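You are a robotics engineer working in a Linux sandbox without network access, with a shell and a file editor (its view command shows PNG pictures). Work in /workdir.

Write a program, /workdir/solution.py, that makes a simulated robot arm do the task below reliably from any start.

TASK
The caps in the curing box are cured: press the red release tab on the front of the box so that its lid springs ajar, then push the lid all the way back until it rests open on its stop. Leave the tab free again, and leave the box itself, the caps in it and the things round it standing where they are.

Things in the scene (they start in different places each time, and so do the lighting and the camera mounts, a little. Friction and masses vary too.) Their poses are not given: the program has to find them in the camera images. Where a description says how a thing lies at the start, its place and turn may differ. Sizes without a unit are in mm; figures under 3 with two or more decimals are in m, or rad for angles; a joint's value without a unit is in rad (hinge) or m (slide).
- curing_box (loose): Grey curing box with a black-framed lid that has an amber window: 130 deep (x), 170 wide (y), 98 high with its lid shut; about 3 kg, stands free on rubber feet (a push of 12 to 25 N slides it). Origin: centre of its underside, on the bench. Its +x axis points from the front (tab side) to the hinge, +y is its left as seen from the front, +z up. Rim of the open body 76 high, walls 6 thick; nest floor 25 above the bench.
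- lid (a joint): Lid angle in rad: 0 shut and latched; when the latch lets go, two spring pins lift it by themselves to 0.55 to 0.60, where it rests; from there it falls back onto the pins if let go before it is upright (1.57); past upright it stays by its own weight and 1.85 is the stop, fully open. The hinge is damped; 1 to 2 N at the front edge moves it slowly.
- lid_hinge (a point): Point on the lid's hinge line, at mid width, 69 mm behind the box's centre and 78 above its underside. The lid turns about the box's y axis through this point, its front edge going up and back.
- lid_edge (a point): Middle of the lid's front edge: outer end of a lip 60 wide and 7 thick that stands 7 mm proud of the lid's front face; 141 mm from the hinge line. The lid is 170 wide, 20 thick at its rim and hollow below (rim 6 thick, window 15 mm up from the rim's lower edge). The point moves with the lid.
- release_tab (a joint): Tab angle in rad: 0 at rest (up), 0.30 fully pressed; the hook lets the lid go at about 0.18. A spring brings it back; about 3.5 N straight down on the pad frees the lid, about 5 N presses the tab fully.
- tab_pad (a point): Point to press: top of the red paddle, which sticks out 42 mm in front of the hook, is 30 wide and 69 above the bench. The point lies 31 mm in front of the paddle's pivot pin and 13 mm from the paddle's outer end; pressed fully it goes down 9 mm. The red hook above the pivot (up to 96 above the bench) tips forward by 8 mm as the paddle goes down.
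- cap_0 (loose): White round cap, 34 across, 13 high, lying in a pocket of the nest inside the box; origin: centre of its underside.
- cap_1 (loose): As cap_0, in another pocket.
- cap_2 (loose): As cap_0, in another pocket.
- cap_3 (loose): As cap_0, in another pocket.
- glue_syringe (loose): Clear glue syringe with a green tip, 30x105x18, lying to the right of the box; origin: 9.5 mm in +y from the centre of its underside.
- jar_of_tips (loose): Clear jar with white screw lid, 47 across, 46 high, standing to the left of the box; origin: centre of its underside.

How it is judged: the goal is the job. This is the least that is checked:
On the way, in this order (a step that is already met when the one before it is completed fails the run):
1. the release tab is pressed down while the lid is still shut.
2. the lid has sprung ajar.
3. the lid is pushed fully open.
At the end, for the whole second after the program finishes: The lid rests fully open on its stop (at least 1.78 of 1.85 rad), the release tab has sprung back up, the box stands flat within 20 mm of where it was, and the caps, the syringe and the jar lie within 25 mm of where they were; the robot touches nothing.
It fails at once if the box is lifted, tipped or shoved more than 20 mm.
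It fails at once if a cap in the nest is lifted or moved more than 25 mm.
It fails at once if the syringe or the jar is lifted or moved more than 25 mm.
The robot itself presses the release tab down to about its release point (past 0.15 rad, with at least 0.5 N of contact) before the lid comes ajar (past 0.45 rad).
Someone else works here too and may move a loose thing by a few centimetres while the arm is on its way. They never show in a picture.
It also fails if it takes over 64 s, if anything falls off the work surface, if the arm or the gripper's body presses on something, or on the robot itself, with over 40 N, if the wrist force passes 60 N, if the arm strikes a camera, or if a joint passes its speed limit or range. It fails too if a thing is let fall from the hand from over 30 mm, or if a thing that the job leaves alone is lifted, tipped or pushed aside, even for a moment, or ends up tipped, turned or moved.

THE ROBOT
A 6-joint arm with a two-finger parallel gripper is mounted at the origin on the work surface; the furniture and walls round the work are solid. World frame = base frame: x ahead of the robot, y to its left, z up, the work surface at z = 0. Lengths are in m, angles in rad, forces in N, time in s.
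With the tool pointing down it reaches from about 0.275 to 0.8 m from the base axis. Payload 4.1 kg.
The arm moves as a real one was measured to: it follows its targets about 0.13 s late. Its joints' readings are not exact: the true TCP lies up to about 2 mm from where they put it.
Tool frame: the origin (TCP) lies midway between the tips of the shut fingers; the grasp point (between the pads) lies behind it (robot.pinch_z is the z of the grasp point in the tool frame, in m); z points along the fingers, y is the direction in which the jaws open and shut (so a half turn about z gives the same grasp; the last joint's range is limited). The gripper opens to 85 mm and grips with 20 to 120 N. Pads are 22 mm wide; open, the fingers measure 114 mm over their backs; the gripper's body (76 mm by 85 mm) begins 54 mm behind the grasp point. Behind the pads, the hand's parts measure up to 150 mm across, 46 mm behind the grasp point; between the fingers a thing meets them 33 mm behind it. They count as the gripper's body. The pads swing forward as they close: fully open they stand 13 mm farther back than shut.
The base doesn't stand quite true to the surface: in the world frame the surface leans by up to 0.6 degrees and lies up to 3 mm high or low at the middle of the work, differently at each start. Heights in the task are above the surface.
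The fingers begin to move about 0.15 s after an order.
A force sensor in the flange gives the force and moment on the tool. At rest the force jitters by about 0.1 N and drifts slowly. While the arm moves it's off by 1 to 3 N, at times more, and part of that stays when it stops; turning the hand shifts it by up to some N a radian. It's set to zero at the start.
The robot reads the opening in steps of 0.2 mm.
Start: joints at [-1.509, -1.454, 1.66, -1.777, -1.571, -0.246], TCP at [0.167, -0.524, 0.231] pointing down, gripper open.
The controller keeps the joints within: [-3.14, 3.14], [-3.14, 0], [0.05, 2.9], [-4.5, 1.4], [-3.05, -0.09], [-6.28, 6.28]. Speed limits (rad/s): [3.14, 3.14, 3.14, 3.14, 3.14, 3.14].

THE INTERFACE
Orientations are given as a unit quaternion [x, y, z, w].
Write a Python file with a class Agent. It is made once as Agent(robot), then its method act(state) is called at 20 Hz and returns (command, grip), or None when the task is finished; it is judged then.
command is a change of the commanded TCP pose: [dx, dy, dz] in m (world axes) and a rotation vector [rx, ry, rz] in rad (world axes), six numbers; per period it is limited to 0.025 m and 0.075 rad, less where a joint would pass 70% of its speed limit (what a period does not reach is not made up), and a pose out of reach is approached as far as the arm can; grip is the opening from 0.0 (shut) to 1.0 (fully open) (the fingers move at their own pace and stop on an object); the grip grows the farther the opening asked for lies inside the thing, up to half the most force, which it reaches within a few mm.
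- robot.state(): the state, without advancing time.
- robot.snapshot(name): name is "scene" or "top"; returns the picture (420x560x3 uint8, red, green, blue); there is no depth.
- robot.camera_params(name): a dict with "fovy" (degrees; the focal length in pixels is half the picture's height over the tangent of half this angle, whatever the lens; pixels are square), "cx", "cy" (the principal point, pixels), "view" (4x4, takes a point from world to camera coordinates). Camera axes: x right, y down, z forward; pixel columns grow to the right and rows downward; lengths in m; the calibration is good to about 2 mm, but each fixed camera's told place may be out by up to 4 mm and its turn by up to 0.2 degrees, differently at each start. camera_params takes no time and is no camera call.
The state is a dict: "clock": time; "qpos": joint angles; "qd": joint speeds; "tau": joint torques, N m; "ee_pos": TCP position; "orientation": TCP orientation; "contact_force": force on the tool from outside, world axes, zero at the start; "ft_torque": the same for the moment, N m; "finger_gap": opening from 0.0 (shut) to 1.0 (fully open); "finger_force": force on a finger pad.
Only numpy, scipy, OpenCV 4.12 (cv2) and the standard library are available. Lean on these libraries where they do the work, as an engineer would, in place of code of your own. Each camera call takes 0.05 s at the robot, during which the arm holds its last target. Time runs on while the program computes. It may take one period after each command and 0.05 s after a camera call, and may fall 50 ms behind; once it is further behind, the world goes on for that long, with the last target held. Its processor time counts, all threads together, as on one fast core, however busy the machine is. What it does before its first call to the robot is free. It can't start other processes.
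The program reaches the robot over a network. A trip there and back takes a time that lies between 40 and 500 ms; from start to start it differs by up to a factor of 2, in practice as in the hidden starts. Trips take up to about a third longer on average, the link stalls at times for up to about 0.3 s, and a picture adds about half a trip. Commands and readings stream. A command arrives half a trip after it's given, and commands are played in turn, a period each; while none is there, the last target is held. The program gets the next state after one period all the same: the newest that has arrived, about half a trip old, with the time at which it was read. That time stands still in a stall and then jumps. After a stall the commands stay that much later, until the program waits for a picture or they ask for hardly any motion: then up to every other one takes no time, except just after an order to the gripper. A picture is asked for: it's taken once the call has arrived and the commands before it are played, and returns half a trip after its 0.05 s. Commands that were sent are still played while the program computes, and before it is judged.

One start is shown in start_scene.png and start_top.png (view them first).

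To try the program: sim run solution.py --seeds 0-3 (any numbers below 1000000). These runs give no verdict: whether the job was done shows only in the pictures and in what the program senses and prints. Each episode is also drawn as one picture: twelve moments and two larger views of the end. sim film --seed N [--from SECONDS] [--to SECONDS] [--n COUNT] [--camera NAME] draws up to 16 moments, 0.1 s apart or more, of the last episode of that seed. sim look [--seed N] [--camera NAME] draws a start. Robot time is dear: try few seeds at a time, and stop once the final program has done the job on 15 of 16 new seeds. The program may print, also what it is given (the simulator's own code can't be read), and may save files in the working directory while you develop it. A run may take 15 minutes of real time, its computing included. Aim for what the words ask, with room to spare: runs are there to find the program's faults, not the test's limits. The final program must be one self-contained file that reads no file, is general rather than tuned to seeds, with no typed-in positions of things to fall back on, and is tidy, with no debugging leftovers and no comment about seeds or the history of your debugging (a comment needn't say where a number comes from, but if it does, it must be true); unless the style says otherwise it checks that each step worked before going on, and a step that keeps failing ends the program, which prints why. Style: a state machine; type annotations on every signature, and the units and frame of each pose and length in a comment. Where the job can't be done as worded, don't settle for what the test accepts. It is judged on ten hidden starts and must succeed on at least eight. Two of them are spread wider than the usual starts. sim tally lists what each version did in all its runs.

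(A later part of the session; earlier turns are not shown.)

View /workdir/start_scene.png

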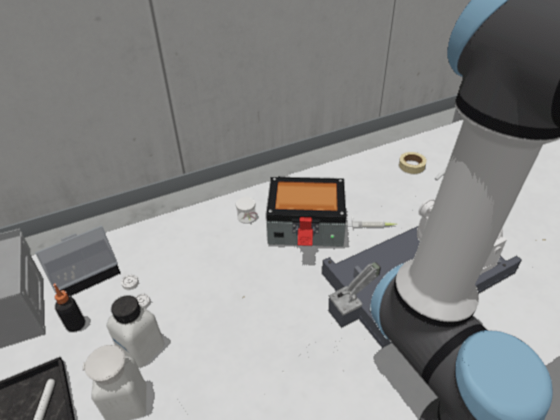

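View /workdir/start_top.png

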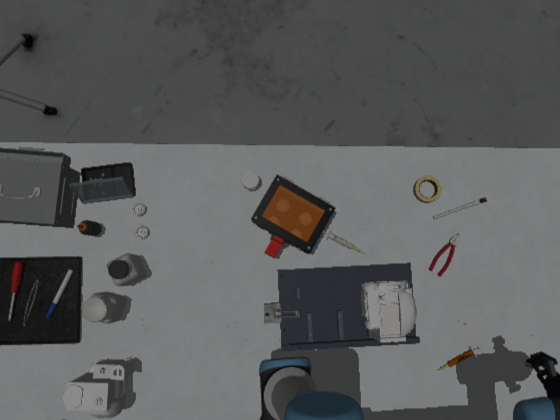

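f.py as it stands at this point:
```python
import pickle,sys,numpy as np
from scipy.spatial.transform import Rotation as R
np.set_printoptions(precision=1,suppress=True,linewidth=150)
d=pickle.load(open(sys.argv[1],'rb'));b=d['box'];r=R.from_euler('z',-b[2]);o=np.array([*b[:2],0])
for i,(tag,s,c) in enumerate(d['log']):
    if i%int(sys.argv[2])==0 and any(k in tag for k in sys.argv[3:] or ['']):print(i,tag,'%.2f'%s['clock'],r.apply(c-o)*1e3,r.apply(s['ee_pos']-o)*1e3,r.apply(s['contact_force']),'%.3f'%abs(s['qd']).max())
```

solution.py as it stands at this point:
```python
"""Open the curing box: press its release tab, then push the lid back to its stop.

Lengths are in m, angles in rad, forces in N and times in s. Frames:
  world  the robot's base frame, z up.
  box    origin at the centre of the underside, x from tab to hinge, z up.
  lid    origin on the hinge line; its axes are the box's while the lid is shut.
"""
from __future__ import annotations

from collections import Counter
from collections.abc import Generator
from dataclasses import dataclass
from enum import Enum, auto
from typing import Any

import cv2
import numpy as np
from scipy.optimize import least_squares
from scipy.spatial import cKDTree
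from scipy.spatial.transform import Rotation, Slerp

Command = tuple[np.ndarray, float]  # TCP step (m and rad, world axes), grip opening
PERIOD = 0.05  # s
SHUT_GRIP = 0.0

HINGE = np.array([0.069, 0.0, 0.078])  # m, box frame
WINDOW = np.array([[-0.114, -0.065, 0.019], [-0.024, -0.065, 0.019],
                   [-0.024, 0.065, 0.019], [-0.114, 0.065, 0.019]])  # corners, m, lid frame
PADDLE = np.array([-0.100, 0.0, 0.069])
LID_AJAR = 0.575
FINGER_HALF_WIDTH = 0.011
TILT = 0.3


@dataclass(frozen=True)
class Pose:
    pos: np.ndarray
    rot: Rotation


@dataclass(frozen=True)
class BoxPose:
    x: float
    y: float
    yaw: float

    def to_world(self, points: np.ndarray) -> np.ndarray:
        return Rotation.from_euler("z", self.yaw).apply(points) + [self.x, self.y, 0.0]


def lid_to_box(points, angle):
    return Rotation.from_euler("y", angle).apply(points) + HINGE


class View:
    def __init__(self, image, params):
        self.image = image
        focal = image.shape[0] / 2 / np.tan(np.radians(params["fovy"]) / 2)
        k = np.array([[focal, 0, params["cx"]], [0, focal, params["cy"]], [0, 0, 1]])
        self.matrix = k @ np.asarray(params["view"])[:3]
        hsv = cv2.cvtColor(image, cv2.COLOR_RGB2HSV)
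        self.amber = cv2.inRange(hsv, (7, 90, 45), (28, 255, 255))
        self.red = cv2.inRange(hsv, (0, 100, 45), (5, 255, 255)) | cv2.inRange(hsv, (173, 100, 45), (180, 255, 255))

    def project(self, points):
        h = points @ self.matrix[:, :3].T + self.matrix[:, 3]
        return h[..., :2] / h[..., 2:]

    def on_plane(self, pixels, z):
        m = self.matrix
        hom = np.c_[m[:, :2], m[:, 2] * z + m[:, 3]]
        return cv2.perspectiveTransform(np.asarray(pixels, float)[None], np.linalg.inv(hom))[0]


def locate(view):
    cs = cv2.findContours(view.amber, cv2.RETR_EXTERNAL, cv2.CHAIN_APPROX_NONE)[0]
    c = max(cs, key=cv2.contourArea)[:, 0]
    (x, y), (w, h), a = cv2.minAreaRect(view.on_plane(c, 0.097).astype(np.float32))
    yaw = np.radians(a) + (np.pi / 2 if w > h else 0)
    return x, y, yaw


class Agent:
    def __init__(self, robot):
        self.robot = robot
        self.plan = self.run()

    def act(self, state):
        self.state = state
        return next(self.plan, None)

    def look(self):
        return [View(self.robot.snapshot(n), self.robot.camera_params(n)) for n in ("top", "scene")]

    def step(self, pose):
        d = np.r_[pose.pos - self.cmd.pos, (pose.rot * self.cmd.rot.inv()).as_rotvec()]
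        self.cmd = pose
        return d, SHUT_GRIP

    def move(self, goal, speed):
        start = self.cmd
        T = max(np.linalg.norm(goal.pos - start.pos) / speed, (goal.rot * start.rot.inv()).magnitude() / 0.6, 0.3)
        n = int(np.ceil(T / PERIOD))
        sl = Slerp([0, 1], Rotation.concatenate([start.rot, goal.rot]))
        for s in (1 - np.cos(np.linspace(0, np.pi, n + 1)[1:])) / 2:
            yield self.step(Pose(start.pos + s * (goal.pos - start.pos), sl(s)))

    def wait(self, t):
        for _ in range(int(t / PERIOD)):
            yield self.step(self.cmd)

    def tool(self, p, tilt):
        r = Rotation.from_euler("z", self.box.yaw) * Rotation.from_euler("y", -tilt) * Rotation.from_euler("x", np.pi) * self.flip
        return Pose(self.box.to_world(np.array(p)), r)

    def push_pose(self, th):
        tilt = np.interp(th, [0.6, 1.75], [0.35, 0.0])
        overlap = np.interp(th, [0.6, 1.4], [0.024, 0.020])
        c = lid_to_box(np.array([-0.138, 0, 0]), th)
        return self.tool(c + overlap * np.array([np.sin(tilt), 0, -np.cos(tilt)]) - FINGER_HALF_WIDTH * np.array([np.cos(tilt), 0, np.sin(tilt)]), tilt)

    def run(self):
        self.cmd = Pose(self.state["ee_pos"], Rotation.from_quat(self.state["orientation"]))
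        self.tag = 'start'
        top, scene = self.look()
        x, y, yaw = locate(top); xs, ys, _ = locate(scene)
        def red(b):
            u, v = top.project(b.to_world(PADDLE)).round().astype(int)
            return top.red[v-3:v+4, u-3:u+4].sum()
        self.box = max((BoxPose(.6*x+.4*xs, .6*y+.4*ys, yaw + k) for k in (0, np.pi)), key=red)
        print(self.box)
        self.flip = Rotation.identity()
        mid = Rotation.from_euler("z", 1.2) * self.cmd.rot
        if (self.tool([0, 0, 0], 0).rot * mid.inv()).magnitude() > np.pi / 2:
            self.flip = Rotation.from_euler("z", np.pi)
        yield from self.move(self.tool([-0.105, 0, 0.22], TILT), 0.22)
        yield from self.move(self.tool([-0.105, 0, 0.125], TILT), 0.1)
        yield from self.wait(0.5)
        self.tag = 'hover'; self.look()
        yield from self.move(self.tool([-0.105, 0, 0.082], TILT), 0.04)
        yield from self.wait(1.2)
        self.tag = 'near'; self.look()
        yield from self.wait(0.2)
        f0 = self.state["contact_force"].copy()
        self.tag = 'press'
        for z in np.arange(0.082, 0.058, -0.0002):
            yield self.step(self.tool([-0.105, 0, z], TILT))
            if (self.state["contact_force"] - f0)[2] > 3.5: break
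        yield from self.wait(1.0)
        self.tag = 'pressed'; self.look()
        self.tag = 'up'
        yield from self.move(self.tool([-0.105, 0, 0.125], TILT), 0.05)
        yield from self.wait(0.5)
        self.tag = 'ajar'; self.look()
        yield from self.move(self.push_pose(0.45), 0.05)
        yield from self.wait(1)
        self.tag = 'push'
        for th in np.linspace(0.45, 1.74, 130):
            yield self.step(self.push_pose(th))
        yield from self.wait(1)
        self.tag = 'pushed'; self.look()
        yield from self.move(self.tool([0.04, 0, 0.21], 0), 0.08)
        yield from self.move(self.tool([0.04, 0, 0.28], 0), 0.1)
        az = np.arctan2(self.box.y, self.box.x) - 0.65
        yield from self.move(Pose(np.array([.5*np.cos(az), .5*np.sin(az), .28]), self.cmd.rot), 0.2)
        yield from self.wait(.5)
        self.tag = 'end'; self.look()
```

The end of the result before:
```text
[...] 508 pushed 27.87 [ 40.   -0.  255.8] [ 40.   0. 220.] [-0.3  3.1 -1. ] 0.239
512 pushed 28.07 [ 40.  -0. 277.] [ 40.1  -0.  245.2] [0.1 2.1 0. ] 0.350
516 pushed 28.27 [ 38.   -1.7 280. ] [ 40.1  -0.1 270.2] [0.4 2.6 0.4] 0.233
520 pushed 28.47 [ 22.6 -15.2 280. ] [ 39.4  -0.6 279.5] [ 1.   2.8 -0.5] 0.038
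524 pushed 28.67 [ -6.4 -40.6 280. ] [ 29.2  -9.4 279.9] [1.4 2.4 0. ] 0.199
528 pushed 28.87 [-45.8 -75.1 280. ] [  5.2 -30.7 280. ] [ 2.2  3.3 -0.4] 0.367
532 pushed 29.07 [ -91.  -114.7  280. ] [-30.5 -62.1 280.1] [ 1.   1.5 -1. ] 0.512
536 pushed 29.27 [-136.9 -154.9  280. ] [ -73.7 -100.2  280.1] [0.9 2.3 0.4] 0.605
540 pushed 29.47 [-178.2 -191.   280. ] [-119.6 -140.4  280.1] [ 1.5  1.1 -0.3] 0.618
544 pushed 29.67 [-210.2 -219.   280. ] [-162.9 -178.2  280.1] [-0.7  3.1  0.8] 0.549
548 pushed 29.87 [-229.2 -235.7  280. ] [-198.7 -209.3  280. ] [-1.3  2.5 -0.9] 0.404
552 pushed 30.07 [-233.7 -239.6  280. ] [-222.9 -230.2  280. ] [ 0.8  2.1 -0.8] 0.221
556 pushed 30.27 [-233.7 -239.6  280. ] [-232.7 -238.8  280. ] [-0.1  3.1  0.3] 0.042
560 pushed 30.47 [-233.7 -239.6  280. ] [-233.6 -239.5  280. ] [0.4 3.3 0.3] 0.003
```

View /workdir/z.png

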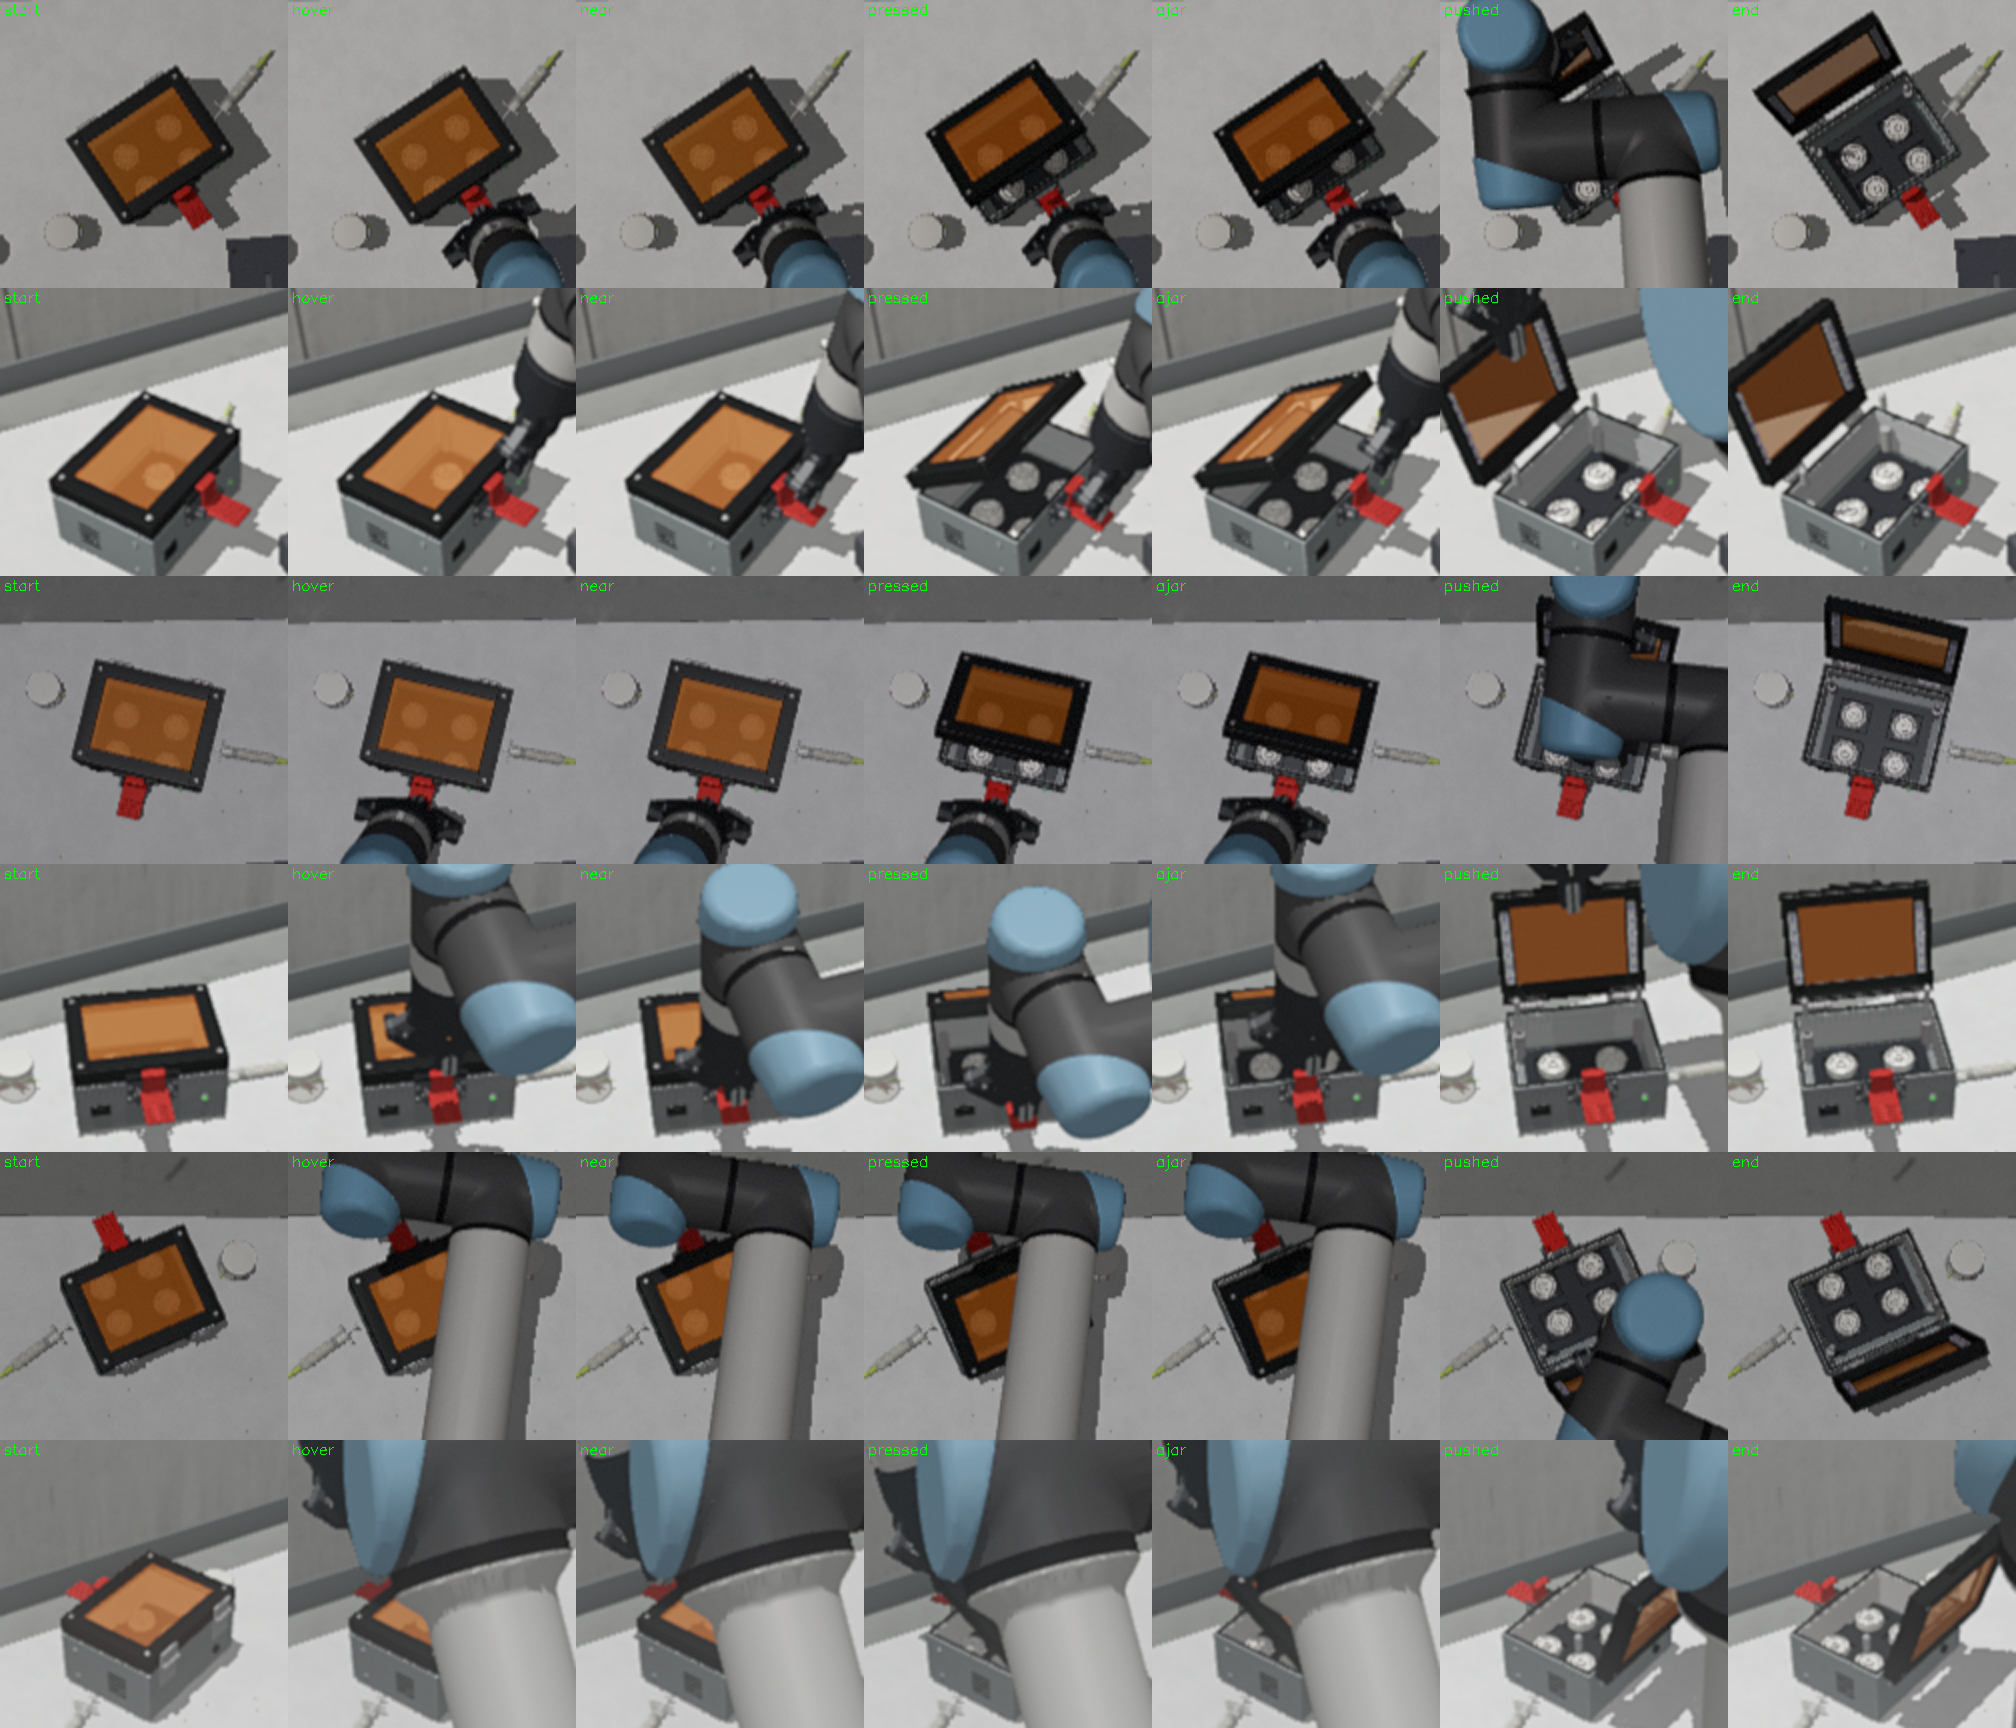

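```bash
cd /workdir; cat > solution.py <<'E'
"""Open the curing box: press its release tab, then push the lid back to its stop.

The box is found by the amber window in its lid. The shut fingers serve as one
stylus: they feel for the tab, press it, and then follow the lid's front edge
round the hinge. Every step is checked in the pictures or by force.

Lengths are in m, angles in rad, forces in N and times in s. Frames:
  world  the robot's base frame, z up.
  box    origin at the centre of the underside, x from tab to hinge, z up.
  lid    origin on the hinge line; its axes are the box's while the lid is shut.
"""
from __future__ import annotations

from collections import Counter
from collections.abc import Generator, Iterable
from dataclasses import dataclass
from enum import Enum, auto
from typing import Any

import cv2
import numpy as np
from scipy.optimize import least_squares
from scipy.spatial.transform import Rotation, Slerp

Command = tuple[np.ndarray, float]  # TCP step (m and rad, world axes) and grip opening
Motion = Generator[Command, None, None]

# The box.
HINGE = np.array([0.069, 0.0, 0.078])  # m, box frame
TAB_PAD = np.array([-0.107, 0.0, 0.069])  # m, box frame
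LID_EDGE = np.array([-0.138, 0.0, 0.0])  # m, lid frame: between the rim's and the lip's end
LID_MIDDLE = np.array([-0.069, 0.0, 0.0])  # m, lid frame: centre of the rim's underside
WINDOW_SIZE = np.array([0.090, 0.130])  # m, along the lid's x and y
WINDOW_LEVELS = (0.015, 0.019)  # m, lid frame z: lower and upper face of the window
RIM_OPENING = np.array([0.118, 0.158])  # m, along the lid's x and y
LID_SHUT, LID_AJAR, LID_UPRIGHT, LID_STOP = 0.0, 0.575, 1.57, 1.85  # rad
LID_TOLERANCE = 0.05  # rad: a lid seen this near its stop rests on it

# The stylus. A positive lean points the fingers towards the hinge.
FINGER_HALF_WIDTH = 0.011  # m, along the tool's x
PRESS_LEAN = 0.25  # rad: keeps the hand clear of the hook and the springing lid
HOVER_HEIGHT = 0.125  # m, box frame z of the TCP: above the shut lid
FEEL_FROM, FEEL_TO = 0.082, 0.052  # m, box frame z of the TCP: range of the press
PRESS_DEPTH = 0.009  # m below first touch: past the release, short of the tab's stop
PRESS_DEEPER = 0.0015  # m more after a press that did not free the lid
PRESS_LEAD = 0.004  # m: most that the order may run ahead of the newest reading
PUSH_RUN_UP = 0.13  # rad: the push starts this far short of the lid
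PUSH_END = 1.77  # rad: the lid's weight seats it, so the box is never pushed by its stop
PUSH_ANGLES = (0.6, 1.75)  # rad: lid angles at which the next two pairs hold
PUSH_LEANS = (0.3, 0.0)  # rad
PUSH_OVERLAPS = (0.024, 0.019)  # m of finger below the lid's edge
LOW_TRAVEL, HIGH_TRAVEL = 0.21, 0.26  # m, world z of the TCP: over an ajar, an open lid
BACK_OFF = np.array([-0.02, 0.0, 0.01])  # m, box axes: first move away from the box
PARK_RADIUS = 0.5  # m from the base axis
PARK_SWING = -0.9  # rad about world z from the box: leaves both cameras a clear view

PERIOD = 0.05  # s
GRIP_SHUT = 0.0
TRAVEL_SPEED, RISE_SPEED, NEAR_SPEED, PRESS_SPEED = 0.28, 0.12, 0.05, 0.005  # m/s, mean
TURN_SPEED, PUSH_SPEED = 0.7, 0.24  # rad/s, mean: of the tool, of the lid
TOUCH_FORCE, PRESS_FORCE_LIMIT, BUMP_FORCE = 1.3, 8.0, 7.0  # N, change from the step's start
ARRIVED = 0.001  # m
SETTLE_TIME = 2.0  # s: longer than any delay of the link
TIME_LIMIT = 62.0  # s
MAX_FAILURES = 3  # of any one step

CAMERAS = ("top", "scene")
SCENE_WEIGHT = 0.4  # share of the oblique camera in the box's position
ON_EDGE, OFF_EDGE = 1.0, 2.0  # px: an outline point agrees, disagrees with the model
MIN_EDGE = 8.0  # px of outline needed along each of the window's two directions
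ZOOM = 3  # outlines are traced at this many samples per pixel
SAME_PLACE = 0.008  # m


class Phase(Enum):
    LOCATE = auto()
    APPROACH = auto()
    PRESS = auto()
    CHECK_AJAR = auto()
    PUSH = auto()
    CHECK_OPEN = auto()
    STAND_BACK = auto()
    DONE = auto()


Step = Generator[Command, None, Phase]


class Sight(Enum):
    """What a picture says about an expected place of the window."""

    AGREES = auto()
    DIFFERS = auto()
    HIDDEN = auto()


class StepFailed(Exception):
    """A step did not have its effect; the message says why."""


@dataclass(frozen=True)
class Pose:
    pos: np.ndarray  # m, world frame
    rot: Rotation  # tool axes to world axes


@dataclass(frozen=True)
class BoxPose:
    x: float  # m, world frame
    y: float  # m, world frame
    yaw: float  # rad about world z

    @property
    def rot(self) -> Rotation:
        return Rotation.from_euler("z", self.yaw)

    def to_world(self, points: np.ndarray) -> np.ndarray:
        """Box-frame points (m) in the world frame (m)."""
        return self.rot.apply(points) + [self.x, self.y, 0.0]

    def shifted(self, shift: np.ndarray) -> BoxPose:
        """This pose moved by `shift` (m, world x and y)."""
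        return BoxPose(self.x + shift[0], self.y + shift[1], self.yaw)


def lid_to_box(points: np.ndarray, lid: float) -> np.ndarray:
    """Lid-frame points (m) in the box frame (m) at lid angle `lid` (rad)."""
    return Rotation.from_euler("y", lid).apply(points) + HINGE


def lid_rectangle(size: np.ndarray, level: float) -> np.ndarray:
    """Corners (m, lid frame) of a rectangle of `size` (m) centred in the lid at z `level` (m)."""
    signs = np.array([[-1, -1], [1, -1], [1, 1], [-1, 1]])
    return LID_MIDDLE + np.c_[signs * size / 2, np.full(4, level)]


class View:
    """One picture, with its camera's geometry and its amber and red regions."""

    def __init__(self, image: np.ndarray, params: dict[str, Any]) -> None:
        focal = image.shape[0] / 2 / np.tan(np.radians(params["fovy"]) / 2)  # px
        lens = np.array([[focal, 0, params["cx"]], [0, focal, params["cy"]], [0, 0, 1]])
        view = np.asarray(params["view"])
        self.matrix = lens @ view[:3]  # world (m) to pixels
        self.eye = np.linalg.inv(view)[:3, 3]  # m, world frame
        hsv = cv2.cvtColor(image, cv2.COLOR_RGB2HSV)
        self.amber = cv2.inRange(hsv, (7, 70, 40), (28, 255, 255))
        self.red = cv2.inRange(hsv, (0, 100, 40), (5, 255, 255))
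        self.red |= cv2.inRange(hsv, (173, 100, 40), (180, 255, 255))
        self.warmth = image[..., 0].astype(np.float32) - image[..., 2]

    def project(self, points: np.ndarray) -> np.ndarray:
        """Pixels of world points (m)."""
        rays = points @ self.matrix[:, :3].T + self.matrix[:, 3]
        return rays[..., :2] / rays[..., 2:]

    def on_plane(self, pixels: np.ndarray, z: float) -> np.ndarray:
        """World x and y (m) of pixels that show points at world height `z` (m)."""
        to_pixels = np.c_[self.matrix[:, :2], self.matrix[:, 2] * z + self.matrix[:, 3]]
        return cv2.perspectiveTransform(pixels[None].astype(float), np.linalg.inv(to_pixels))[0]

    def lid_pixels(self, points: np.ndarray, box: BoxPose, lid: float) -> np.ndarray:
        """Pixels of lid-frame points (m) at lid angle `lid` (rad)."""
        return self.project(box.to_world(lid_to_box(points, lid)))

    def outline(self, box: BoxPose, lids: Iterable[float]) -> np.ndarray:
        """Outline (px) of the amber patches that meet the window at any of `lids` (rad)."""
        expected = np.zeros_like(self.amber)
        for lid in lids:
            corners = self.lid_pixels(lid_rectangle(WINDOW_SIZE, WINDOW_LEVELS[1]), box, lid)
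            cv2.fillConvexPoly(expected, corners.round().astype(np.int32), 1)
        _, labels = cv2.connectedComponents(self.amber)
        patches = np.isin(labels, labels[(expected > 0) & (labels > 0)])
        if not patches.any():
            return np.empty((0, 2))
        near = cv2.dilate(patches.astype(np.uint8), np.ones((3, 3), np.uint8))
        left, top, width, height = cv2.boundingRect(near)
        crop = (self.warmth * near)[top:top + height, left:left + width]
        inside = cv2.resize(crop, None, fx=ZOOM, fy=ZOOM) > np.median(self.warmth[patches]) / 2
        contours, _ = cv2.findContours(inside.astype(np.uint8), cv2.RETR_EXTERNAL,
                                       cv2.CHAIN_APPROX_NONE)
        if not contours:
            return np.empty((0, 2))
        return (np.vstack(contours)[:, 0] + 0.5) / ZOOM - 0.5 + [left, top]

    def edge_distances(self, outline: np.ndarray, box: BoxPose, lid: float) -> np.ndarray:
        """How far (px) each outline point lies outside each of the window's four sides."""
        openings = [lid_rectangle(WINDOW_SIZE, WINDOW_LEVELS[1])]
        middle, above = box.to_world(lid_to_box(LID_MIDDLE + np.outer([0, 1], [0, 0, 1]), lid))
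        if (self.eye - middle) @ (above - middle) < 0:  # seen from inside, past the rim
            openings += [lid_rectangle(WINDOW_SIZE, WINDOW_LEVELS[0]),
                         lid_rectangle(RIM_OPENING, 0.0)]
        distances = []
        for opening in openings:
            corners = self.lid_pixels(opening, box, lid)
            normals = (np.roll(corners, -1, axis=0) - corners) @ [[0, 1], [-1, 0]]
            normals /= np.linalg.norm(normals, axis=1, keepdims=True)
            normals *= np.sign(normals[0] @ (corners[0] - corners.mean(axis=0)))
            distances.append(outline @ normals.T - np.sum(corners * normals, axis=1))
        return np.max(distances, axis=0)

    def compare(self, box: BoxPose, lid: float) -> Sight:
        """Whether what can be seen of the window fits `box` at lid angle `lid` (rad)."""
        distances = self.edge_distances(self.outline(box, [lid]), box, lid)
        distance, side = distances.max(axis=1), distances.argmax(axis=1)
        if np.sum(distance > OFF_EDGE) > MIN_EDGE * ZOOM:
            return Sight.DIFFERS
        lengths = np.bincount(side[np.abs(distance) < ON_EDGE] % 2, minlength=2) / ZOOM  # px
        return Sight.AGREES if lengths.min() > MIN_EDGE else Sight.HIDDEN

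    def fit(self, guess: BoxPose, lid: float) -> tuple[BoxPose, float]:
        """The pose that best fits the window at `lid` (rad), and the share of outline on it."""
        outline = self.outline(guess, [lid])
        if len(outline) < 4 * MIN_EDGE * ZOOM:
            return guess, 0.0
        result = least_squares(
            lambda pose: self.edge_distances(outline, BoxPose(*pose), lid).max(axis=1),
            [guess.x, guess.y, guess.yaw], loss="soft_l1", f_scale=0.5, x_scale=[1, 1, 15])
        return BoxPose(*result.x), float(np.mean(np.abs(result.fun) < ON_EDGE))

    def paddle(self, box: BoxPose) -> np.ndarray | None:
        """Centre (m, world x and y) of the red round the tab's pad, if enough of it shows."""
        points = cv2.findNonZero(self.red)
        if points is None:
            return None
        points = self.on_plane(points[:, 0], TAB_PAD[2])
        points = points[np.linalg.norm(points - box.to_world(TAB_PAD)[:2], axis=1) < 0.045]
        return points.mean(axis=0) if len(points) > 80 else None


def find_box(top: View) -> tuple[BoxPose, float]:
    """The box's pose and its lid angle (rad, shut or ajar) from a clear top view."""
    fits = []
    for contour in cv2.findContours(top.amber, cv2.RETR_EXTERNAL, cv2.CHAIN_APPROX_NONE)[0]:
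        flat = top.on_plane(contour[:, 0], HINGE[2] + WINDOW_LEVELS[1])
        centre, size, degrees = cv2.minAreaRect(flat.astype(np.float32))  # m, world frame
        if not np.allclose(sorted(size), WINDOW_SIZE, rtol=0.35):
            continue
        short_axis = np.radians(degrees) + (np.pi / 2 if size[0] > size[1] else 0.0)
        for yaw in (short_axis, short_axis + np.pi):
            for lid in (LID_SHUT, LID_AJAR):
                box, share = top.fit(BoxPose(*centre, yaw), lid)
                if share > 0.7 and top.paddle(box) is not None:
                    fits.append((share, box, lid))
    if not fits:
        raise StepFailed("no amber window with a red tab beside it in the top view")
    _, box, lid = max(fits, key=lambda fit: fit[0])
    return box, lid


def measure_lid(sightings: list[tuple[View, BoxPose]]) -> float:
    """The lid angle (rad) at which the window best fits its outline in clear views."""
    angles = np.arange(LID_SHUT, LID_STOP + 0.15, 0.01)
    support = np.zeros_like(angles)  # px of outline explained
    for view, box in sightings:
        outline = view.outline(box, angles[::10])
        for i, lid in enumerate(angles):
            distance = view.edge_distances(outline, box, lid).max(axis=1)
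            support[i] += np.sum(np.exp(-(distance / ON_EDGE) ** 2)) / ZOOM
    if support.max() < 4 * MIN_EDGE:
        raise StepFailed("the lid's window cannot be made out")
    return float(angles[support.argmax()])


class Agent:
    """The state machine: each phase yields commands and returns the next phase."""

    def __init__(self, robot: Any) -> None:
        self.robot = robot
        self.state: dict[str, Any] = {}
        self.cmd: Pose  # the pose last ordered
        self.box: BoxPose  # best estimate, from both cameras
        self.seen_at: dict[str, BoxPose] = {}  # the box as each camera's calibration puts it
        self.scene_bias = np.zeros(2)  # m, world x and y: scene camera's estimate minus top's
        self.paddle_at = np.zeros(2)  # m, world x and y: centre of the red tab from above
        self.box_stayed = False  # the last two clear views showed the box in the same place
        self.half_turn = Rotation.identity()  # about the tool's z: spares the last joint
        self.lid = LID_SHUT  # rad, as last seen
        self.press_depth = PRESS_DEPTH  # m
        self.push_end = PUSH_END  # rad
        self.pushed = False  # the lid may be standing open
        self.parked = True  # the arm is out of both cameras' way
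        self.phase = Phase.LOCATE
        self.program = self.run()

    def act(self, state: dict[str, Any]) -> Command | None:
        self.state = state
        if state["clock"] > TIME_LIMIT:
            print(f"Stopped in {self.phase.name}: out of time.")
            return None
        return next(self.program, None)

    def run(self) -> Motion:
        steps = {
            Phase.LOCATE: self.locate,
            Phase.APPROACH: self.approach,
            Phase.PRESS: self.press,
            Phase.CHECK_AJAR: self.check_ajar,
            Phase.PUSH: self.push,
            Phase.CHECK_OPEN: self.check_open,
            Phase.STAND_BACK: self.stand_back,
        }
        failures: Counter[Phase] = Counter()
        self.cmd = self.measured()
        while self.phase is not Phase.DONE:
            try:
                self.phase = yield from steps[self.phase]()
            except StepFailed as reason:
                print(f"{self.state['clock']:.1f} s, {self.phase.name}: {reason}.")
                failures[self.phase] += 1
                if failures[self.phase] >= MAX_FAILURES:
                    print(f"Stopped: {self.phase.name} failed {MAX_FAILURES} times.")
                    return
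                self.phase = Phase.STAND_BACK

    # Phases

    def locate(self) -> Step:
        """Find the box, and whether its lid is shut or ajar, with the arm out of the way."""
        yield from self.hold(PERIOD)
        top = self.look("top")
        box, self.lid = find_box(top)
        before = self.seen_at.get("top")
        if before is None:
            other, share = self.look("scene").fit(box, self.lid)
            if share > 0.7:
                self.scene_bias = np.array([other.x - box.x, other.y - box.y])
        else:
            shift = box.to_world(TAB_PAD) - before.to_world(TAB_PAD)  # m, world axes
            self.box_stayed = bool(np.linalg.norm(shift) < SAME_PLACE)
        self.seen_at = {"top": box, "scene": box.shifted(self.scene_bias)}
        self.box = box.shifted(SCENE_WEIGHT * self.scene_bias)
        self.paddle_at = top.paddle(box)
        self.pushed = False
        self.choose_half_turn()
        return Phase.APPROACH if self.lid == LID_SHUT else Phase.PUSH

    def approach(self) -> Step:
        """Come down over the tab, making sure on the way that the box has not been moved."""
        yield from self.travel(self.stylus([TAB_PAD[0], 0.0, LOW_TRAVEL], 0.0))
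        for height, speed in ((HOVER_HEIGHT, RISE_SPEED), (FEEL_FROM, NEAR_SPEED)):
            yield from self.arrive(self.over_tab(height), speed)
            sight = self.compare(LID_SHUT)
            if sight is Sight.DIFFERS:
                raise StepFailed("the box has been moved")
            if sight is Sight.HIDDEN and height == HOVER_HEIGHT and not self.box_stayed:
                return Phase.STAND_BACK
        return Phase.PRESS

    def press(self) -> Step:
        """Feel for the tab and press it a set depth below where it was first touched."""
        free = yield from self.resting_force()
        height = FEEL_FROM  # m, box frame z, as ordered
        touched_at: float | None = None  # m, box frame z at which the present contact began
        while True:
            force = (self.state["contact_force"] - free)[2]
            reached = self.state["ee_pos"][2]  # m; box and world z are the same
            if force < TOUCH_FORCE:
                touched_at = None
            elif touched_at is None:
                touched_at = reached
            if force > PRESS_FORCE_LIMIT:
                yield self.order(self.over_tab(reached + ARRIVED))
                break
            bottom = FEEL_TO if touched_at is None else max(FEEL_TO, touched_at - self.press_depth)
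            if reached < bottom + ARRIVED / 2:
                break
            lowest = max(bottom, reached - PRESS_LEAD, height - PRESS_SPEED * PERIOD)
            height = min(height, lowest)
            yield self.order(self.over_tab(height))
        if touched_at is None:
            raise StepFailed("the tab was not felt")
        yield from self.hold(0.6)
        yield from self.move(self.over_tab(HOVER_HEIGHT), NEAR_SPEED)
        return Phase.CHECK_AJAR

    def check_ajar(self) -> Step:
        """See that the lid has sprung; look from further off if the arm hides it."""
        yield from self.settle()
        self.press_depth += PRESS_DEEPER
        if self.compare(LID_AJAR) is Sight.AGREES:
            self.lid = LID_AJAR
            return Phase.PUSH
        if self.compare(LID_SHUT) is Sight.AGREES:
            print(f"{self.state['clock']:.1f} s: the lid is still shut; pressing deeper.")
            self.check_press_depth()
            yield from self.arrive(self.over_tab(FEEL_FROM), NEAR_SPEED)
            return Phase.PRESS
        return Phase.STAND_BACK

    def push(self) -> Step:
        """Carry the lid's front edge round the hinge."""
        first = min(self.lid, LID_UPRIGHT) - PUSH_RUN_UP  # rad
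        start = self.at_lid_edge(first)
        if self.parked:
            front = start.pos + self.box.rot.apply(BACK_OFF)  # m, world frame
            height = HIGH_TRAVEL if self.pushed else LOW_TRAVEL  # m, world z
            upright = self.stylus(TAB_PAD, 0.0).rot
            yield from self.travel(Pose(np.r_[front[:2], height], upright))
            yield from self.move(Pose(front, start.rot), RISE_SPEED, guarded=True)
        yield from self.arrive(start, NEAR_SPEED)
        self.pushed = True
        angles = np.arange(first, self.push_end, PUSH_SPEED * PERIOD)
        yield from self.follow((self.at_lid_edge(lid) for lid in angles), guarded=True)
        yield from self.hold(0.5)
        return Phase.STAND_BACK

    def stand_back(self) -> Step:
        """Draw the fingers clear and park where both cameras see the box."""
        if not self.parked:
            away = Pose(self.cmd.pos + self.box.rot.apply(BACK_OFF), self.cmd.rot)
            yield from self.move(away, NEAR_SPEED)
            height = HIGH_TRAVEL if self.pushed else LOW_TRAVEL  # m, world z
            upright = self.stylus(TAB_PAD, 0.0).rot
            yield from self.move(Pose(np.r_[away.pos[:2], height], upright), RISE_SPEED)
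            bearing = np.arctan2(self.box.y, self.box.x) + PARK_SWING  # rad about world z
            park = np.array([PARK_RADIUS * np.cos(bearing), PARK_RADIUS * np.sin(bearing), height])
            swing = Rotation.from_euler("z", PARK_SWING)
            yield from self.move(Pose(park, swing * upright), TRAVEL_SPEED)
            self.parked = True
        yield from self.hold(0.2)
        return Phase.CHECK_OPEN if self.pushed else Phase.LOCATE

    def check_open(self) -> Step:
        """See that the lid rests on its stop and that the box stands where it did."""
        views = {name: self.look(name) for name in CAMERAS}
        yield from self.hold(PERIOD)
        paddle = views["top"].paddle(self.seen_at["top"])
        if paddle is None or np.linalg.norm(paddle - self.paddle_at) > SAME_PLACE:
            self.pushed = False
            raise StepFailed("the box's tab is no longer where it was")
        self.lid = measure_lid([(views[name], self.seen_at[name]) for name in CAMERAS])
        if self.lid > LID_STOP - LID_TOLERANCE:
            print(f"Done: the lid rests open, seen at {self.lid:.2f} rad.")
            return Phase.DONE
        raise StepFailed(f"the lid stands at {self.lid:.2f} rad")

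    # Seeing

    def look(self, camera: str) -> View:
        return View(self.robot.snapshot(camera), self.robot.camera_params(camera))

    def compare(self, lid: float) -> Sight:
        """The first camera's verdict that can see the window expected at `lid` (rad)."""
        for camera in CAMERAS:
            sight = self.look(camera).compare(self.seen_at[camera], lid)
            if sight is not Sight.HIDDEN:
                return sight
        return Sight.HIDDEN

    # Tool poses

    def choose_half_turn(self) -> None:
        """Of the two equal ways to hold the stylus, take the one that turns the wrist least."""
        swing = np.arctan2(self.box.y, self.box.x) - np.arctan2(self.cmd.pos[1], self.cmd.pos[0])
        carried = Rotation.from_euler("z", swing) * self.cmd.rot
        if (self.stylus(TAB_PAD, 0.0).rot * carried.inv()).magnitude() > np.pi / 2:
            self.half_turn = self.half_turn * Rotation.from_euler("z", np.pi)

    def stylus(self, tip: np.ndarray | list[float], lean: float) -> Pose:
        """The TCP at `tip` (m, box frame), jaws along the hinge, leaning by `lean` (rad)."""
        down = Rotation.from_euler("xy", [np.pi, -lean])
        return Pose(self.box.to_world(np.asarray(tip)), self.box.rot * down * self.half_turn)

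    def over_tab(self, height: float) -> Pose:
        """The pressing pose with the TCP at `height` (m, box frame z)."""
        return self.stylus([TAB_PAD[0], 0.0, height], PRESS_LEAN)

    def at_lid_edge(self, lid: float) -> Pose:
        """The pose in which the fingers' side meets the edge of the lid at angle `lid` (rad)."""
        lean = float(np.interp(lid, PUSH_ANGLES, PUSH_LEANS))
        overlap = np.interp(lid, PUSH_ANGLES, PUSH_OVERLAPS)  # m
        offset = Rotation.from_euler("y", -lean).apply([-FINGER_HALF_WIDTH, 0.0, -overlap])
        return self.stylus(lid_to_box(LID_EDGE, lid) + offset, lean)

    # Moving

    def measured(self) -> Pose:
        return Pose(np.array(self.state["ee_pos"]), Rotation.from_quat(self.state["orientation"]))

    def order(self, pose: Pose) -> Command:
        """The command that takes the ordered pose to `pose`."""
        step = np.r_[pose.pos - self.cmd.pos, (pose.rot * self.cmd.rot.inv()).as_rotvec()]
        self.cmd = pose
        return step, GRIP_SHUT

    def hold(self, duration: float) -> Motion:
        """Keep the ordered pose for `duration` (s)."""
        for _ in range(round(duration / PERIOD)):
            yield self.order(self.cmd)

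    def resting_force(self) -> Generator[Command, None, np.ndarray]:
        """The mean force reading (N, world axes) over a short rest."""
        readings = []
        for _ in range(5):
            yield self.order(self.cmd)
            readings.append(self.state["contact_force"])
        return np.mean(readings, axis=0)

    def follow(self, path: Iterable[Pose], guarded: bool) -> Motion:
        """Order one pose a period; if `guarded`, go back to where a bump is felt and fail."""
        free = np.array(self.state["contact_force"])  # N, world axes
        for pose in path:
            yield self.order(pose)
            bump = np.linalg.norm(self.state["contact_force"] - free)  # N
            if guarded and bump > BUMP_FORCE:
                yield from self.move(self.measured(), TRAVEL_SPEED)
                raise StepFailed(f"the hand met {bump:.0f} N")

    def move(self, goal: Pose, speed: float, guarded: bool = False) -> Motion:
        """Go straight to `goal` at mean `speed` (m/s), starting and stopping softly."""
        start = self.cmd
        duration = max(np.linalg.norm(goal.pos - start.pos) / speed,
                       (goal.rot * start.rot.inv()).magnitude() / TURN_SPEED, PERIOD)  # s
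        shares = (1 - np.cos(np.linspace(0, np.pi, int(np.ceil(duration / PERIOD)) + 1)[1:])) / 2
        turn = Slerp([0, 1], Rotation.concatenate([start.rot, goal.rot]))
        path = (Pose(start.pos + share * (goal.pos - start.pos), turn(share)) for share in shares)
        yield from self.follow(path, guarded)

    def travel(self, goal: Pose) -> Motion:
        """Leave the parking place for `goal`."""
        self.parked = False
        yield from self.move(goal, TRAVEL_SPEED)

    def settle(self) -> Generator[Command, None, bool]:
        """Wait for the arm to reach the ordered pose; if it does not, adopt the pose it has."""
        deadline = self.state["clock"] + SETTLE_TIME
        while np.linalg.norm(self.state["ee_pos"] - self.cmd.pos) > ARRIVED:
            if self.state["clock"] > deadline:
                self.cmd = self.measured()
                return False
            yield self.order(self.cmd)
        return True

    def arrive(self, goal: Pose, speed: float) -> Motion:
        """Make a guarded move to `goal` at mean `speed` (m/s) and see that the arm got there."""
        for _ in range(2):
            yield from self.move(goal, speed, guarded=True)
            if (yield from self.settle()):
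                return
        raise StepFailed("the arm does not reach its goal")
E
cat > off.py <<'E'
import pickle,sys,time,numpy as np
from solution import *
for f in sys.argv[1:]:
    d=pickle.load(open(f,'rb'));P=d['pics'];print(f)
    V=[(t,n,View(im,p)) for t,n,im,p,_ in P]
    t0=time.process_time();b,l=find_box(V[0][2]);t1=time.process_time();o,sh=V[1][2].fit(b,l)
    print(b,l,V[0][2].fit(b,l)[1],o,sh,'t',t1-t0,V[0][2].paddle(b),V[-2][2].paddle(b))
    at={'top':b,'scene':BoxPose(o.x,o.y,b.yaw)}
    for t,n,v in V:
        try: m=measure_lid([(v,at[n])])
        except StepFailed: m=None
        try: fb=find_box(v) if n=='top' else ''; fb=fb and np.round([fb[0].x-b.x,fb[0].y-b.y,fb[0].yaw-b.yaw,fb[1]],4)
        except StepFailed: fb=None
        print(' ',t,n,v.compare(at[n],0).name,v.compare(at[n],LID_AJAR).name,m,fb,[v.compare(at[n].shifted(s),0).name[0] for s in np.array([[1,0],[0,1],[-1,0],[0,-1]])*.015])
    t0=time.process_time();print(measure_lid([(v,at[n]) for t,n,v in V[-2:]]),time.process_time()-t0)
E
python3 off.py data/r_*; for f in data/r_*; do python3 f.py $f 5 press | tail -18; done
```

```text
data/r_1799217931538284999.pkl
BoxPose(x=np.float64(0.5298357219317447), y=np.float64(0.12305841642157508), yaw=np.float64(0.5643812325891749)) 0.0 1.0 BoxPose(x=np.float64(0.5212483073470956), y=np.float64(0.12748030838684848), yaw=np.float64(0.5626084819778185)) 1.0 t 0.07334268399999999 [0.45182387 0.07354902] [0.45139439 0.07322449]
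  start top AGREES DIFFERS 0.0 [0. 0. 0. 0.] ['D', 'D', 'D', 'D']
  start scene AGREES DIFFERS 0.0  ['D', 'D', 'D', 'D']
  hover top AGREES DIFFERS 0.0 [ 0.      0.     -0.0003  0.    ] ['D', 'D', 'D', 'D']
  hover scene AGREES DIFFERS 0.0  ['D', 'D', 'D', 'D']
  near top AGREES DIFFERS 0.0 [-0.     -0.     -0.0004  0.    ] ['D', 'D', 'D', 'D']
  near scene AGREES DIFFERS 0.0  ['D', 'D', 'D', 'D']
  pressed top DIFFERS AGREES 0.5700000000000001 [-1.00e-04 -4.00e-04 -0.00e+00  5.75e-01] ['D', 'D', 'D', 'D']
  pressed scene DIFFERS AGREES 0.5700000000000001  ['D', 'D', 'D', 'D']
  ajar top DIFFERS AGREES 0.5700000000000001 [-0.00e+00 -3.00e-04  1.00e-03  5.75e-01] ['D', 'D', 'D', 'D']
  ajar scene DIFFERS AGREES 0.5700000000000001  ['D', 'D', 'D', 'D']
  pushed top HIDDEN HIDDEN None None ['H', 'H', 'H', 'H']
  pushed scene HIDDEN HIDDEN 1.79  ['H', 'H', 'H', 'H']
  end top HIDDEN HIDDEN 1.86 None ['H', 'H', 'H', 'H']
  end scene HIDDEN HIDDEN 1.8  ['H', 'H', 'H', 'H']
1.85 0.12973269600000004
data/r_1799217932547083231.pkl
BoxPose(x=np.float64(0.585918325681316), y=np.float64(0.07243997415261809), yaw=np.float64(6.03776287464806)) 0.0 1.0 BoxPose(x=np.float64(0.5860081652652958), y=np.float64(0.07718527840484683), yaw=np.float64(6.035458876115586)) 1.0 t 0.07368660300000007 [0.4963627  0.09474716] [0.49585289 0.09485167]
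  start top AGREES DIFFERS 0.0 [0. 0. 0. 0.] ['D', 'D', 'D', 'D']
  start scene AGREES HIDDEN 0.0  ['D', 'D', 'D', 'D']
  hover top AGREES DIFFERS 0.0 [0.     0.     0.0001 0.    ] ['D', 'D', 'D', 'D']
  hover scene AGREES HIDDEN 0.0  ['D', 'H', 'D', 'D']
  near top AGREES DIFFERS 0.0 [0.     0.     0.0001 0.    ] ['D', 'D', 'D', 'D']
  near scene AGREES HIDDEN 0.01  ['D', 'H', 'D', 'D']
  pressed top DIFFERS AGREES 0.5700000000000001 [-6.00e-04  1.00e-04  8.00e-04  5.75e-01] ['A', 'D', 'D', 'D']
  pressed scene HIDDEN HIDDEN 0.58  ['D', 'H', 'H', 'H']
  ajar top DIFFERS AGREES 0.5700000000000001 [-5.00e-04  1.00e-04 -2.00e-04  5.75e-01] ['A', 'D', 'D', 'D']
  ajar scene HIDDEN HIDDEN 0.58  ['D', 'H', 'H', 'H']
  pushed top HIDDEN HIDDEN None None ['H', 'H', 'H', 'H']
  pushed scene HIDDEN HIDDEN 1.99  ['H', 'H', 'H', 'H']
  end top HIDDEN HIDDEN 1.85 None ['H', 'H', 'H', 'H']
  end scene HIDDEN HIDDEN 1.95  ['H', 'H', 'H', 'H']
1.85 0.1601578100000003
data/r_1799218004167016704.pkl
BoxPose(x=np.float64(0.6183795575680452), y=np.float64(-0.05532135365190981), yaw=np.float64(3.5577636217387)) 0.0 1.0 BoxPose(x=np.float64(0.611173344519542), y=np.float64(-0.05726763814832628), yaw=np.float64(3.554480021209626)) 1.0 t 0.07849661400000052 [ 0.70576652 -0.01671176] [ 0.7060506  -0.01653333]
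  start top AGREES DIFFERS 0.02 [0. 0. 0. 0.] ['D', 'D', 'D', 'D']
  start scene AGREES DIFFERS 0.01  ['D', 'D', 'D', 'D']
  hover top AGREES DIFFERS 0.01 None ['D', 'D', 'D', 'D']
  hover scene AGREES DIFFERS 0.01  ['D', 'H', 'D', 'D']
  near top AGREES DIFFERS 0.01 None ['D', 'D', 'D', 'D']
  near scene AGREES HIDDEN 0.01  ['D', 'H', 'D', 'D']
  pressed top DIFFERS AGREES 0.5700000000000001 None ['D', 'D', 'H', 'D']
  pressed scene HIDDEN HIDDEN None  ['H', 'H', 'H', 'H']
  ajar top DIFFERS AGREES 0.5700000000000001 None ['D', 'D', 'H', 'D']
  ajar scene HIDDEN HIDDEN None  ['H', 'H', 'H', 'H']
  pushed top HIDDEN HIDDEN None None ['H', 'H', 'H', 'H']
  pushed scene HIDDEN HIDDEN 1.84  ['H', 'H', 'D', 'H']
  end top HIDDEN HIDDEN 1.85 None ['H', 'H', 'H', 'H']
  end scene HIDDEN HIDDEN 1.84  ['H', 'H', 'D', 'H']
1.85 0.09408744599999963
175 press 9.94 [-105.   -0.   75.] [-105.    -0.    76.1] [-0.6  2.6  0.6] 0.015
180 press 10.19 [-105.   -0.   74.] [-105.    -0.    75.1] [-0.4  2.6  0.4] 0.016
185 press 10.44 [-105.   -0.   73.] [-105.     0.    74.1] [-0.   2.4  0.4] 0.018
190 press 10.69 [-105.   -0.   72.] [-105.     0.    73.1] [0.3 2.6 0.7] 0.013
195 press 10.94 [-105.   -0.   71.] [-105.     0.    72.1] [-0.3  2.3  0.4] 0.015
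200 press 11.19 [-105.   -0.   70.] [-105.    -0.    71.1] [-0.1  2.3  0.8] 0.014
205 press 11.44 [-105.   -0.   69.] [-105.    -0.    70.1] [-0.5  2.3  0.9] 0.014
210 press 11.69 [-105.   -0.   68.] [-105.    -0.    69.1] [-0.8  2.5  1.9] 0.016
215 press 11.94 [-105.   -0.   67.] [-105.    -0.    68.2] [-1.2  2.6  3. ] 0.014
220 press 12.19 [-105.   -0.   66.] [-105.    -0.    67.2] [-1.3  3.   2.9] 0.016
225 press 12.44 [-105.   -0.   65.] [-105.    -0.    66.2] [-1.3  2.7  2.9] 0.017
230 press 12.69 [-105.   -0.   64.] [-105.    -0.    65.2] [-1.8  2.8  3.3] 0.017
235 press 12.94 [-105.   -0.   63.] [-105.    -0.    64.2] [-1.7  3.   3.5] 0.016
240 press 13.19 [-105.   -0.   62.] [-104.9   -0.    63.2] [-1.5  3.1  3.4] 0.015
245 press 13.44 [-105.    -0.    61.8] [-104.9   -0.    62.3] [-1.   3.4  3.8] 0.016
250 press 13.69 [-105.    -0.    61.8] [-104.9   -0.    62. ] [-0.9  3.5  4. ] 0.002
255 press 13.94 [-105.    -0.    61.8] [-104.9   -0.    62. ] [-0.8  3.5  3.8] 0.002
260 press 14.19 [-105.    -0.    61.8] [-104.9   -0.    62. ] [-0.8  3.7  3.9] 0.004
195 press 11.02 [-105.     0.    71.4] [-105.    -0.    72.5] [-1.7 -0.3 -0.5] 0.016
200 press 11.27 [-105.     0.    70.4] [-105.    -0.    71.5] [-1.9 -0.5 -0.9] 0.014
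205 press 11.52 [-105.     0.    69.4] [-105.    -0.    70.5] [-1.9 -0.2 -1.2] 0.014
210 press 11.77 [-105.     0.    68.4] [-105.    -0.    69.5] [-2.  -0.6 -1. ] 0.013
215 press 12.02 [-105.     0.    67.4] [-105.    -0.    68.5] [-1.9 -0.3 -1. ] 0.013
220 press 12.27 [-105.     0.    66.4] [-105.    -0.    67.5] [-1.9 -0.3 -0.8] 0.017
225 press 12.52 [-105.     0.    65.4] [-105.     0.    66.6] [-2.9 -0.6  0.9] 0.014
230 press 12.77 [-105.     0.    64.4] [-105.     0.    65.6] [-3.3 -0.6  1.2] 0.013
235 press 13.02 [-105.     0.    63.4] [-105.     0.    64.6] [-3.4 -0.2  1.2] 0.014
240 press 13.27 [-105.     0.    62.4] [-105.     0.    63.6] [-3.7 -0.6  1. ] 0.015
245 press 13.52 [-105.     0.    61.4] [-105.     0.    62.6] [-3.2 -0.4  1.5] 0.016
250 press 13.77 [-105.     0.    60.4] [-104.9    0.    61.7] [-3.3 -0.6  1.9] 0.015
255 press 14.02 [-105.     0.    59.4] [-104.9    0.    60.7] [-2.7  0.   2.3] 0.014
260 press 14.27 [-105.     0.    58.4] [-104.8    0.    59.8] [-2.6  0.2  2.3] 0.012
265 press 14.52 [-105.     0.    58.2] [-104.8    0.    58.8] [-1.8 -0.1  2.6] 0.015
270 press 14.77 [-105.     0.    58.2] [-104.7    0.    58.6] [-2.2 -0.3  2.5] 0.001
275 press 15.02 [-105.     0.    58.2] [-104.7    0.    58.6] [-2.1 -0.3  2.5] 0.002
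280 press 15.27 [-105.     0.    58.2] [-104.7    0.    58.5] [-2.  -0.2  2.6] 0.001
170 press 9.85 [-105.    -0.    77.2] [-105.     0.    78.4] [12.1  3.1  2.8] 0.010
175 press 10.10 [-105.    -0.    76.2] [-105.     0.    77.4] [12.4  3.   3. ] 0.006
180 press 10.35 [-105.    -0.    75.2] [-105.    -0.    76.4] [12.3  3.3  2.7] 0.008
185 press 10.60 [-105.    -0.    74.2] [-105.     0.    75.4] [11.8  2.8  2.9] 0.010
190 press 10.85 [-105.    -0.    73.2] [-105.     0.    74.4] [12.2  2.6  2.9] 0.008
195 press 11.10 [-105.    -0.    72.2] [-105.    -0.    73.4] [12.2  2.9  2.4] 0.009
200 press 11.35 [-105.    -0.    71.2] [-105.     0.    72.5] [12.7  2.2  3.7] 0.008
205 press 11.60 [-105.    -0.    70.2] [-105.1    0.    71.6] [12.3  2.1  4. ] 0.010
210 press 11.85 [-105.    -0.    69.2] [-105.1    0.    70.6] [11.9  2.5  4.3] 0.009
215 press 12.10 [-105.    -0.    68.2] [-105.1    0.    69.6] [11.6  2.6  4.1] 0.008
220 press 12.35 [-105.    -0.    67.2] [-105.1    0.    68.6] [11.6  2.   4.5] 0.006
225 press 12.60 [-105.    -0.    66.2] [-105.1    0.    67.6] [11.4  2.   4.9] 0.010
230 press 12.85 [-105.    -0.    65.2] [-105.1    0.    66.6] [12.1  1.9  5.2] 0.008
235 press 13.10 [-105.    -0.    64.2] [-105.     0.    65.7] [12.4  2.   5.4] 0.008
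240 press 13.35 [-105.   -0.   64.] [-105.     0.    64.7] [13.9  2.1  6.1] 0.009
245 press 13.60 [-105.   -0.   64.] [-104.9    0.    64.3] [14.4  1.7  6.1] 0.001
250 press 13.85 [-105.   -0.   64.] [-104.9    0.    64.3] [14.3  1.7  6. ] 0.002
255 press 14.10 [-105.   -0.   64.] [-104.9    0.    64.3] [14.4  1.6  6.3] 0.002
```

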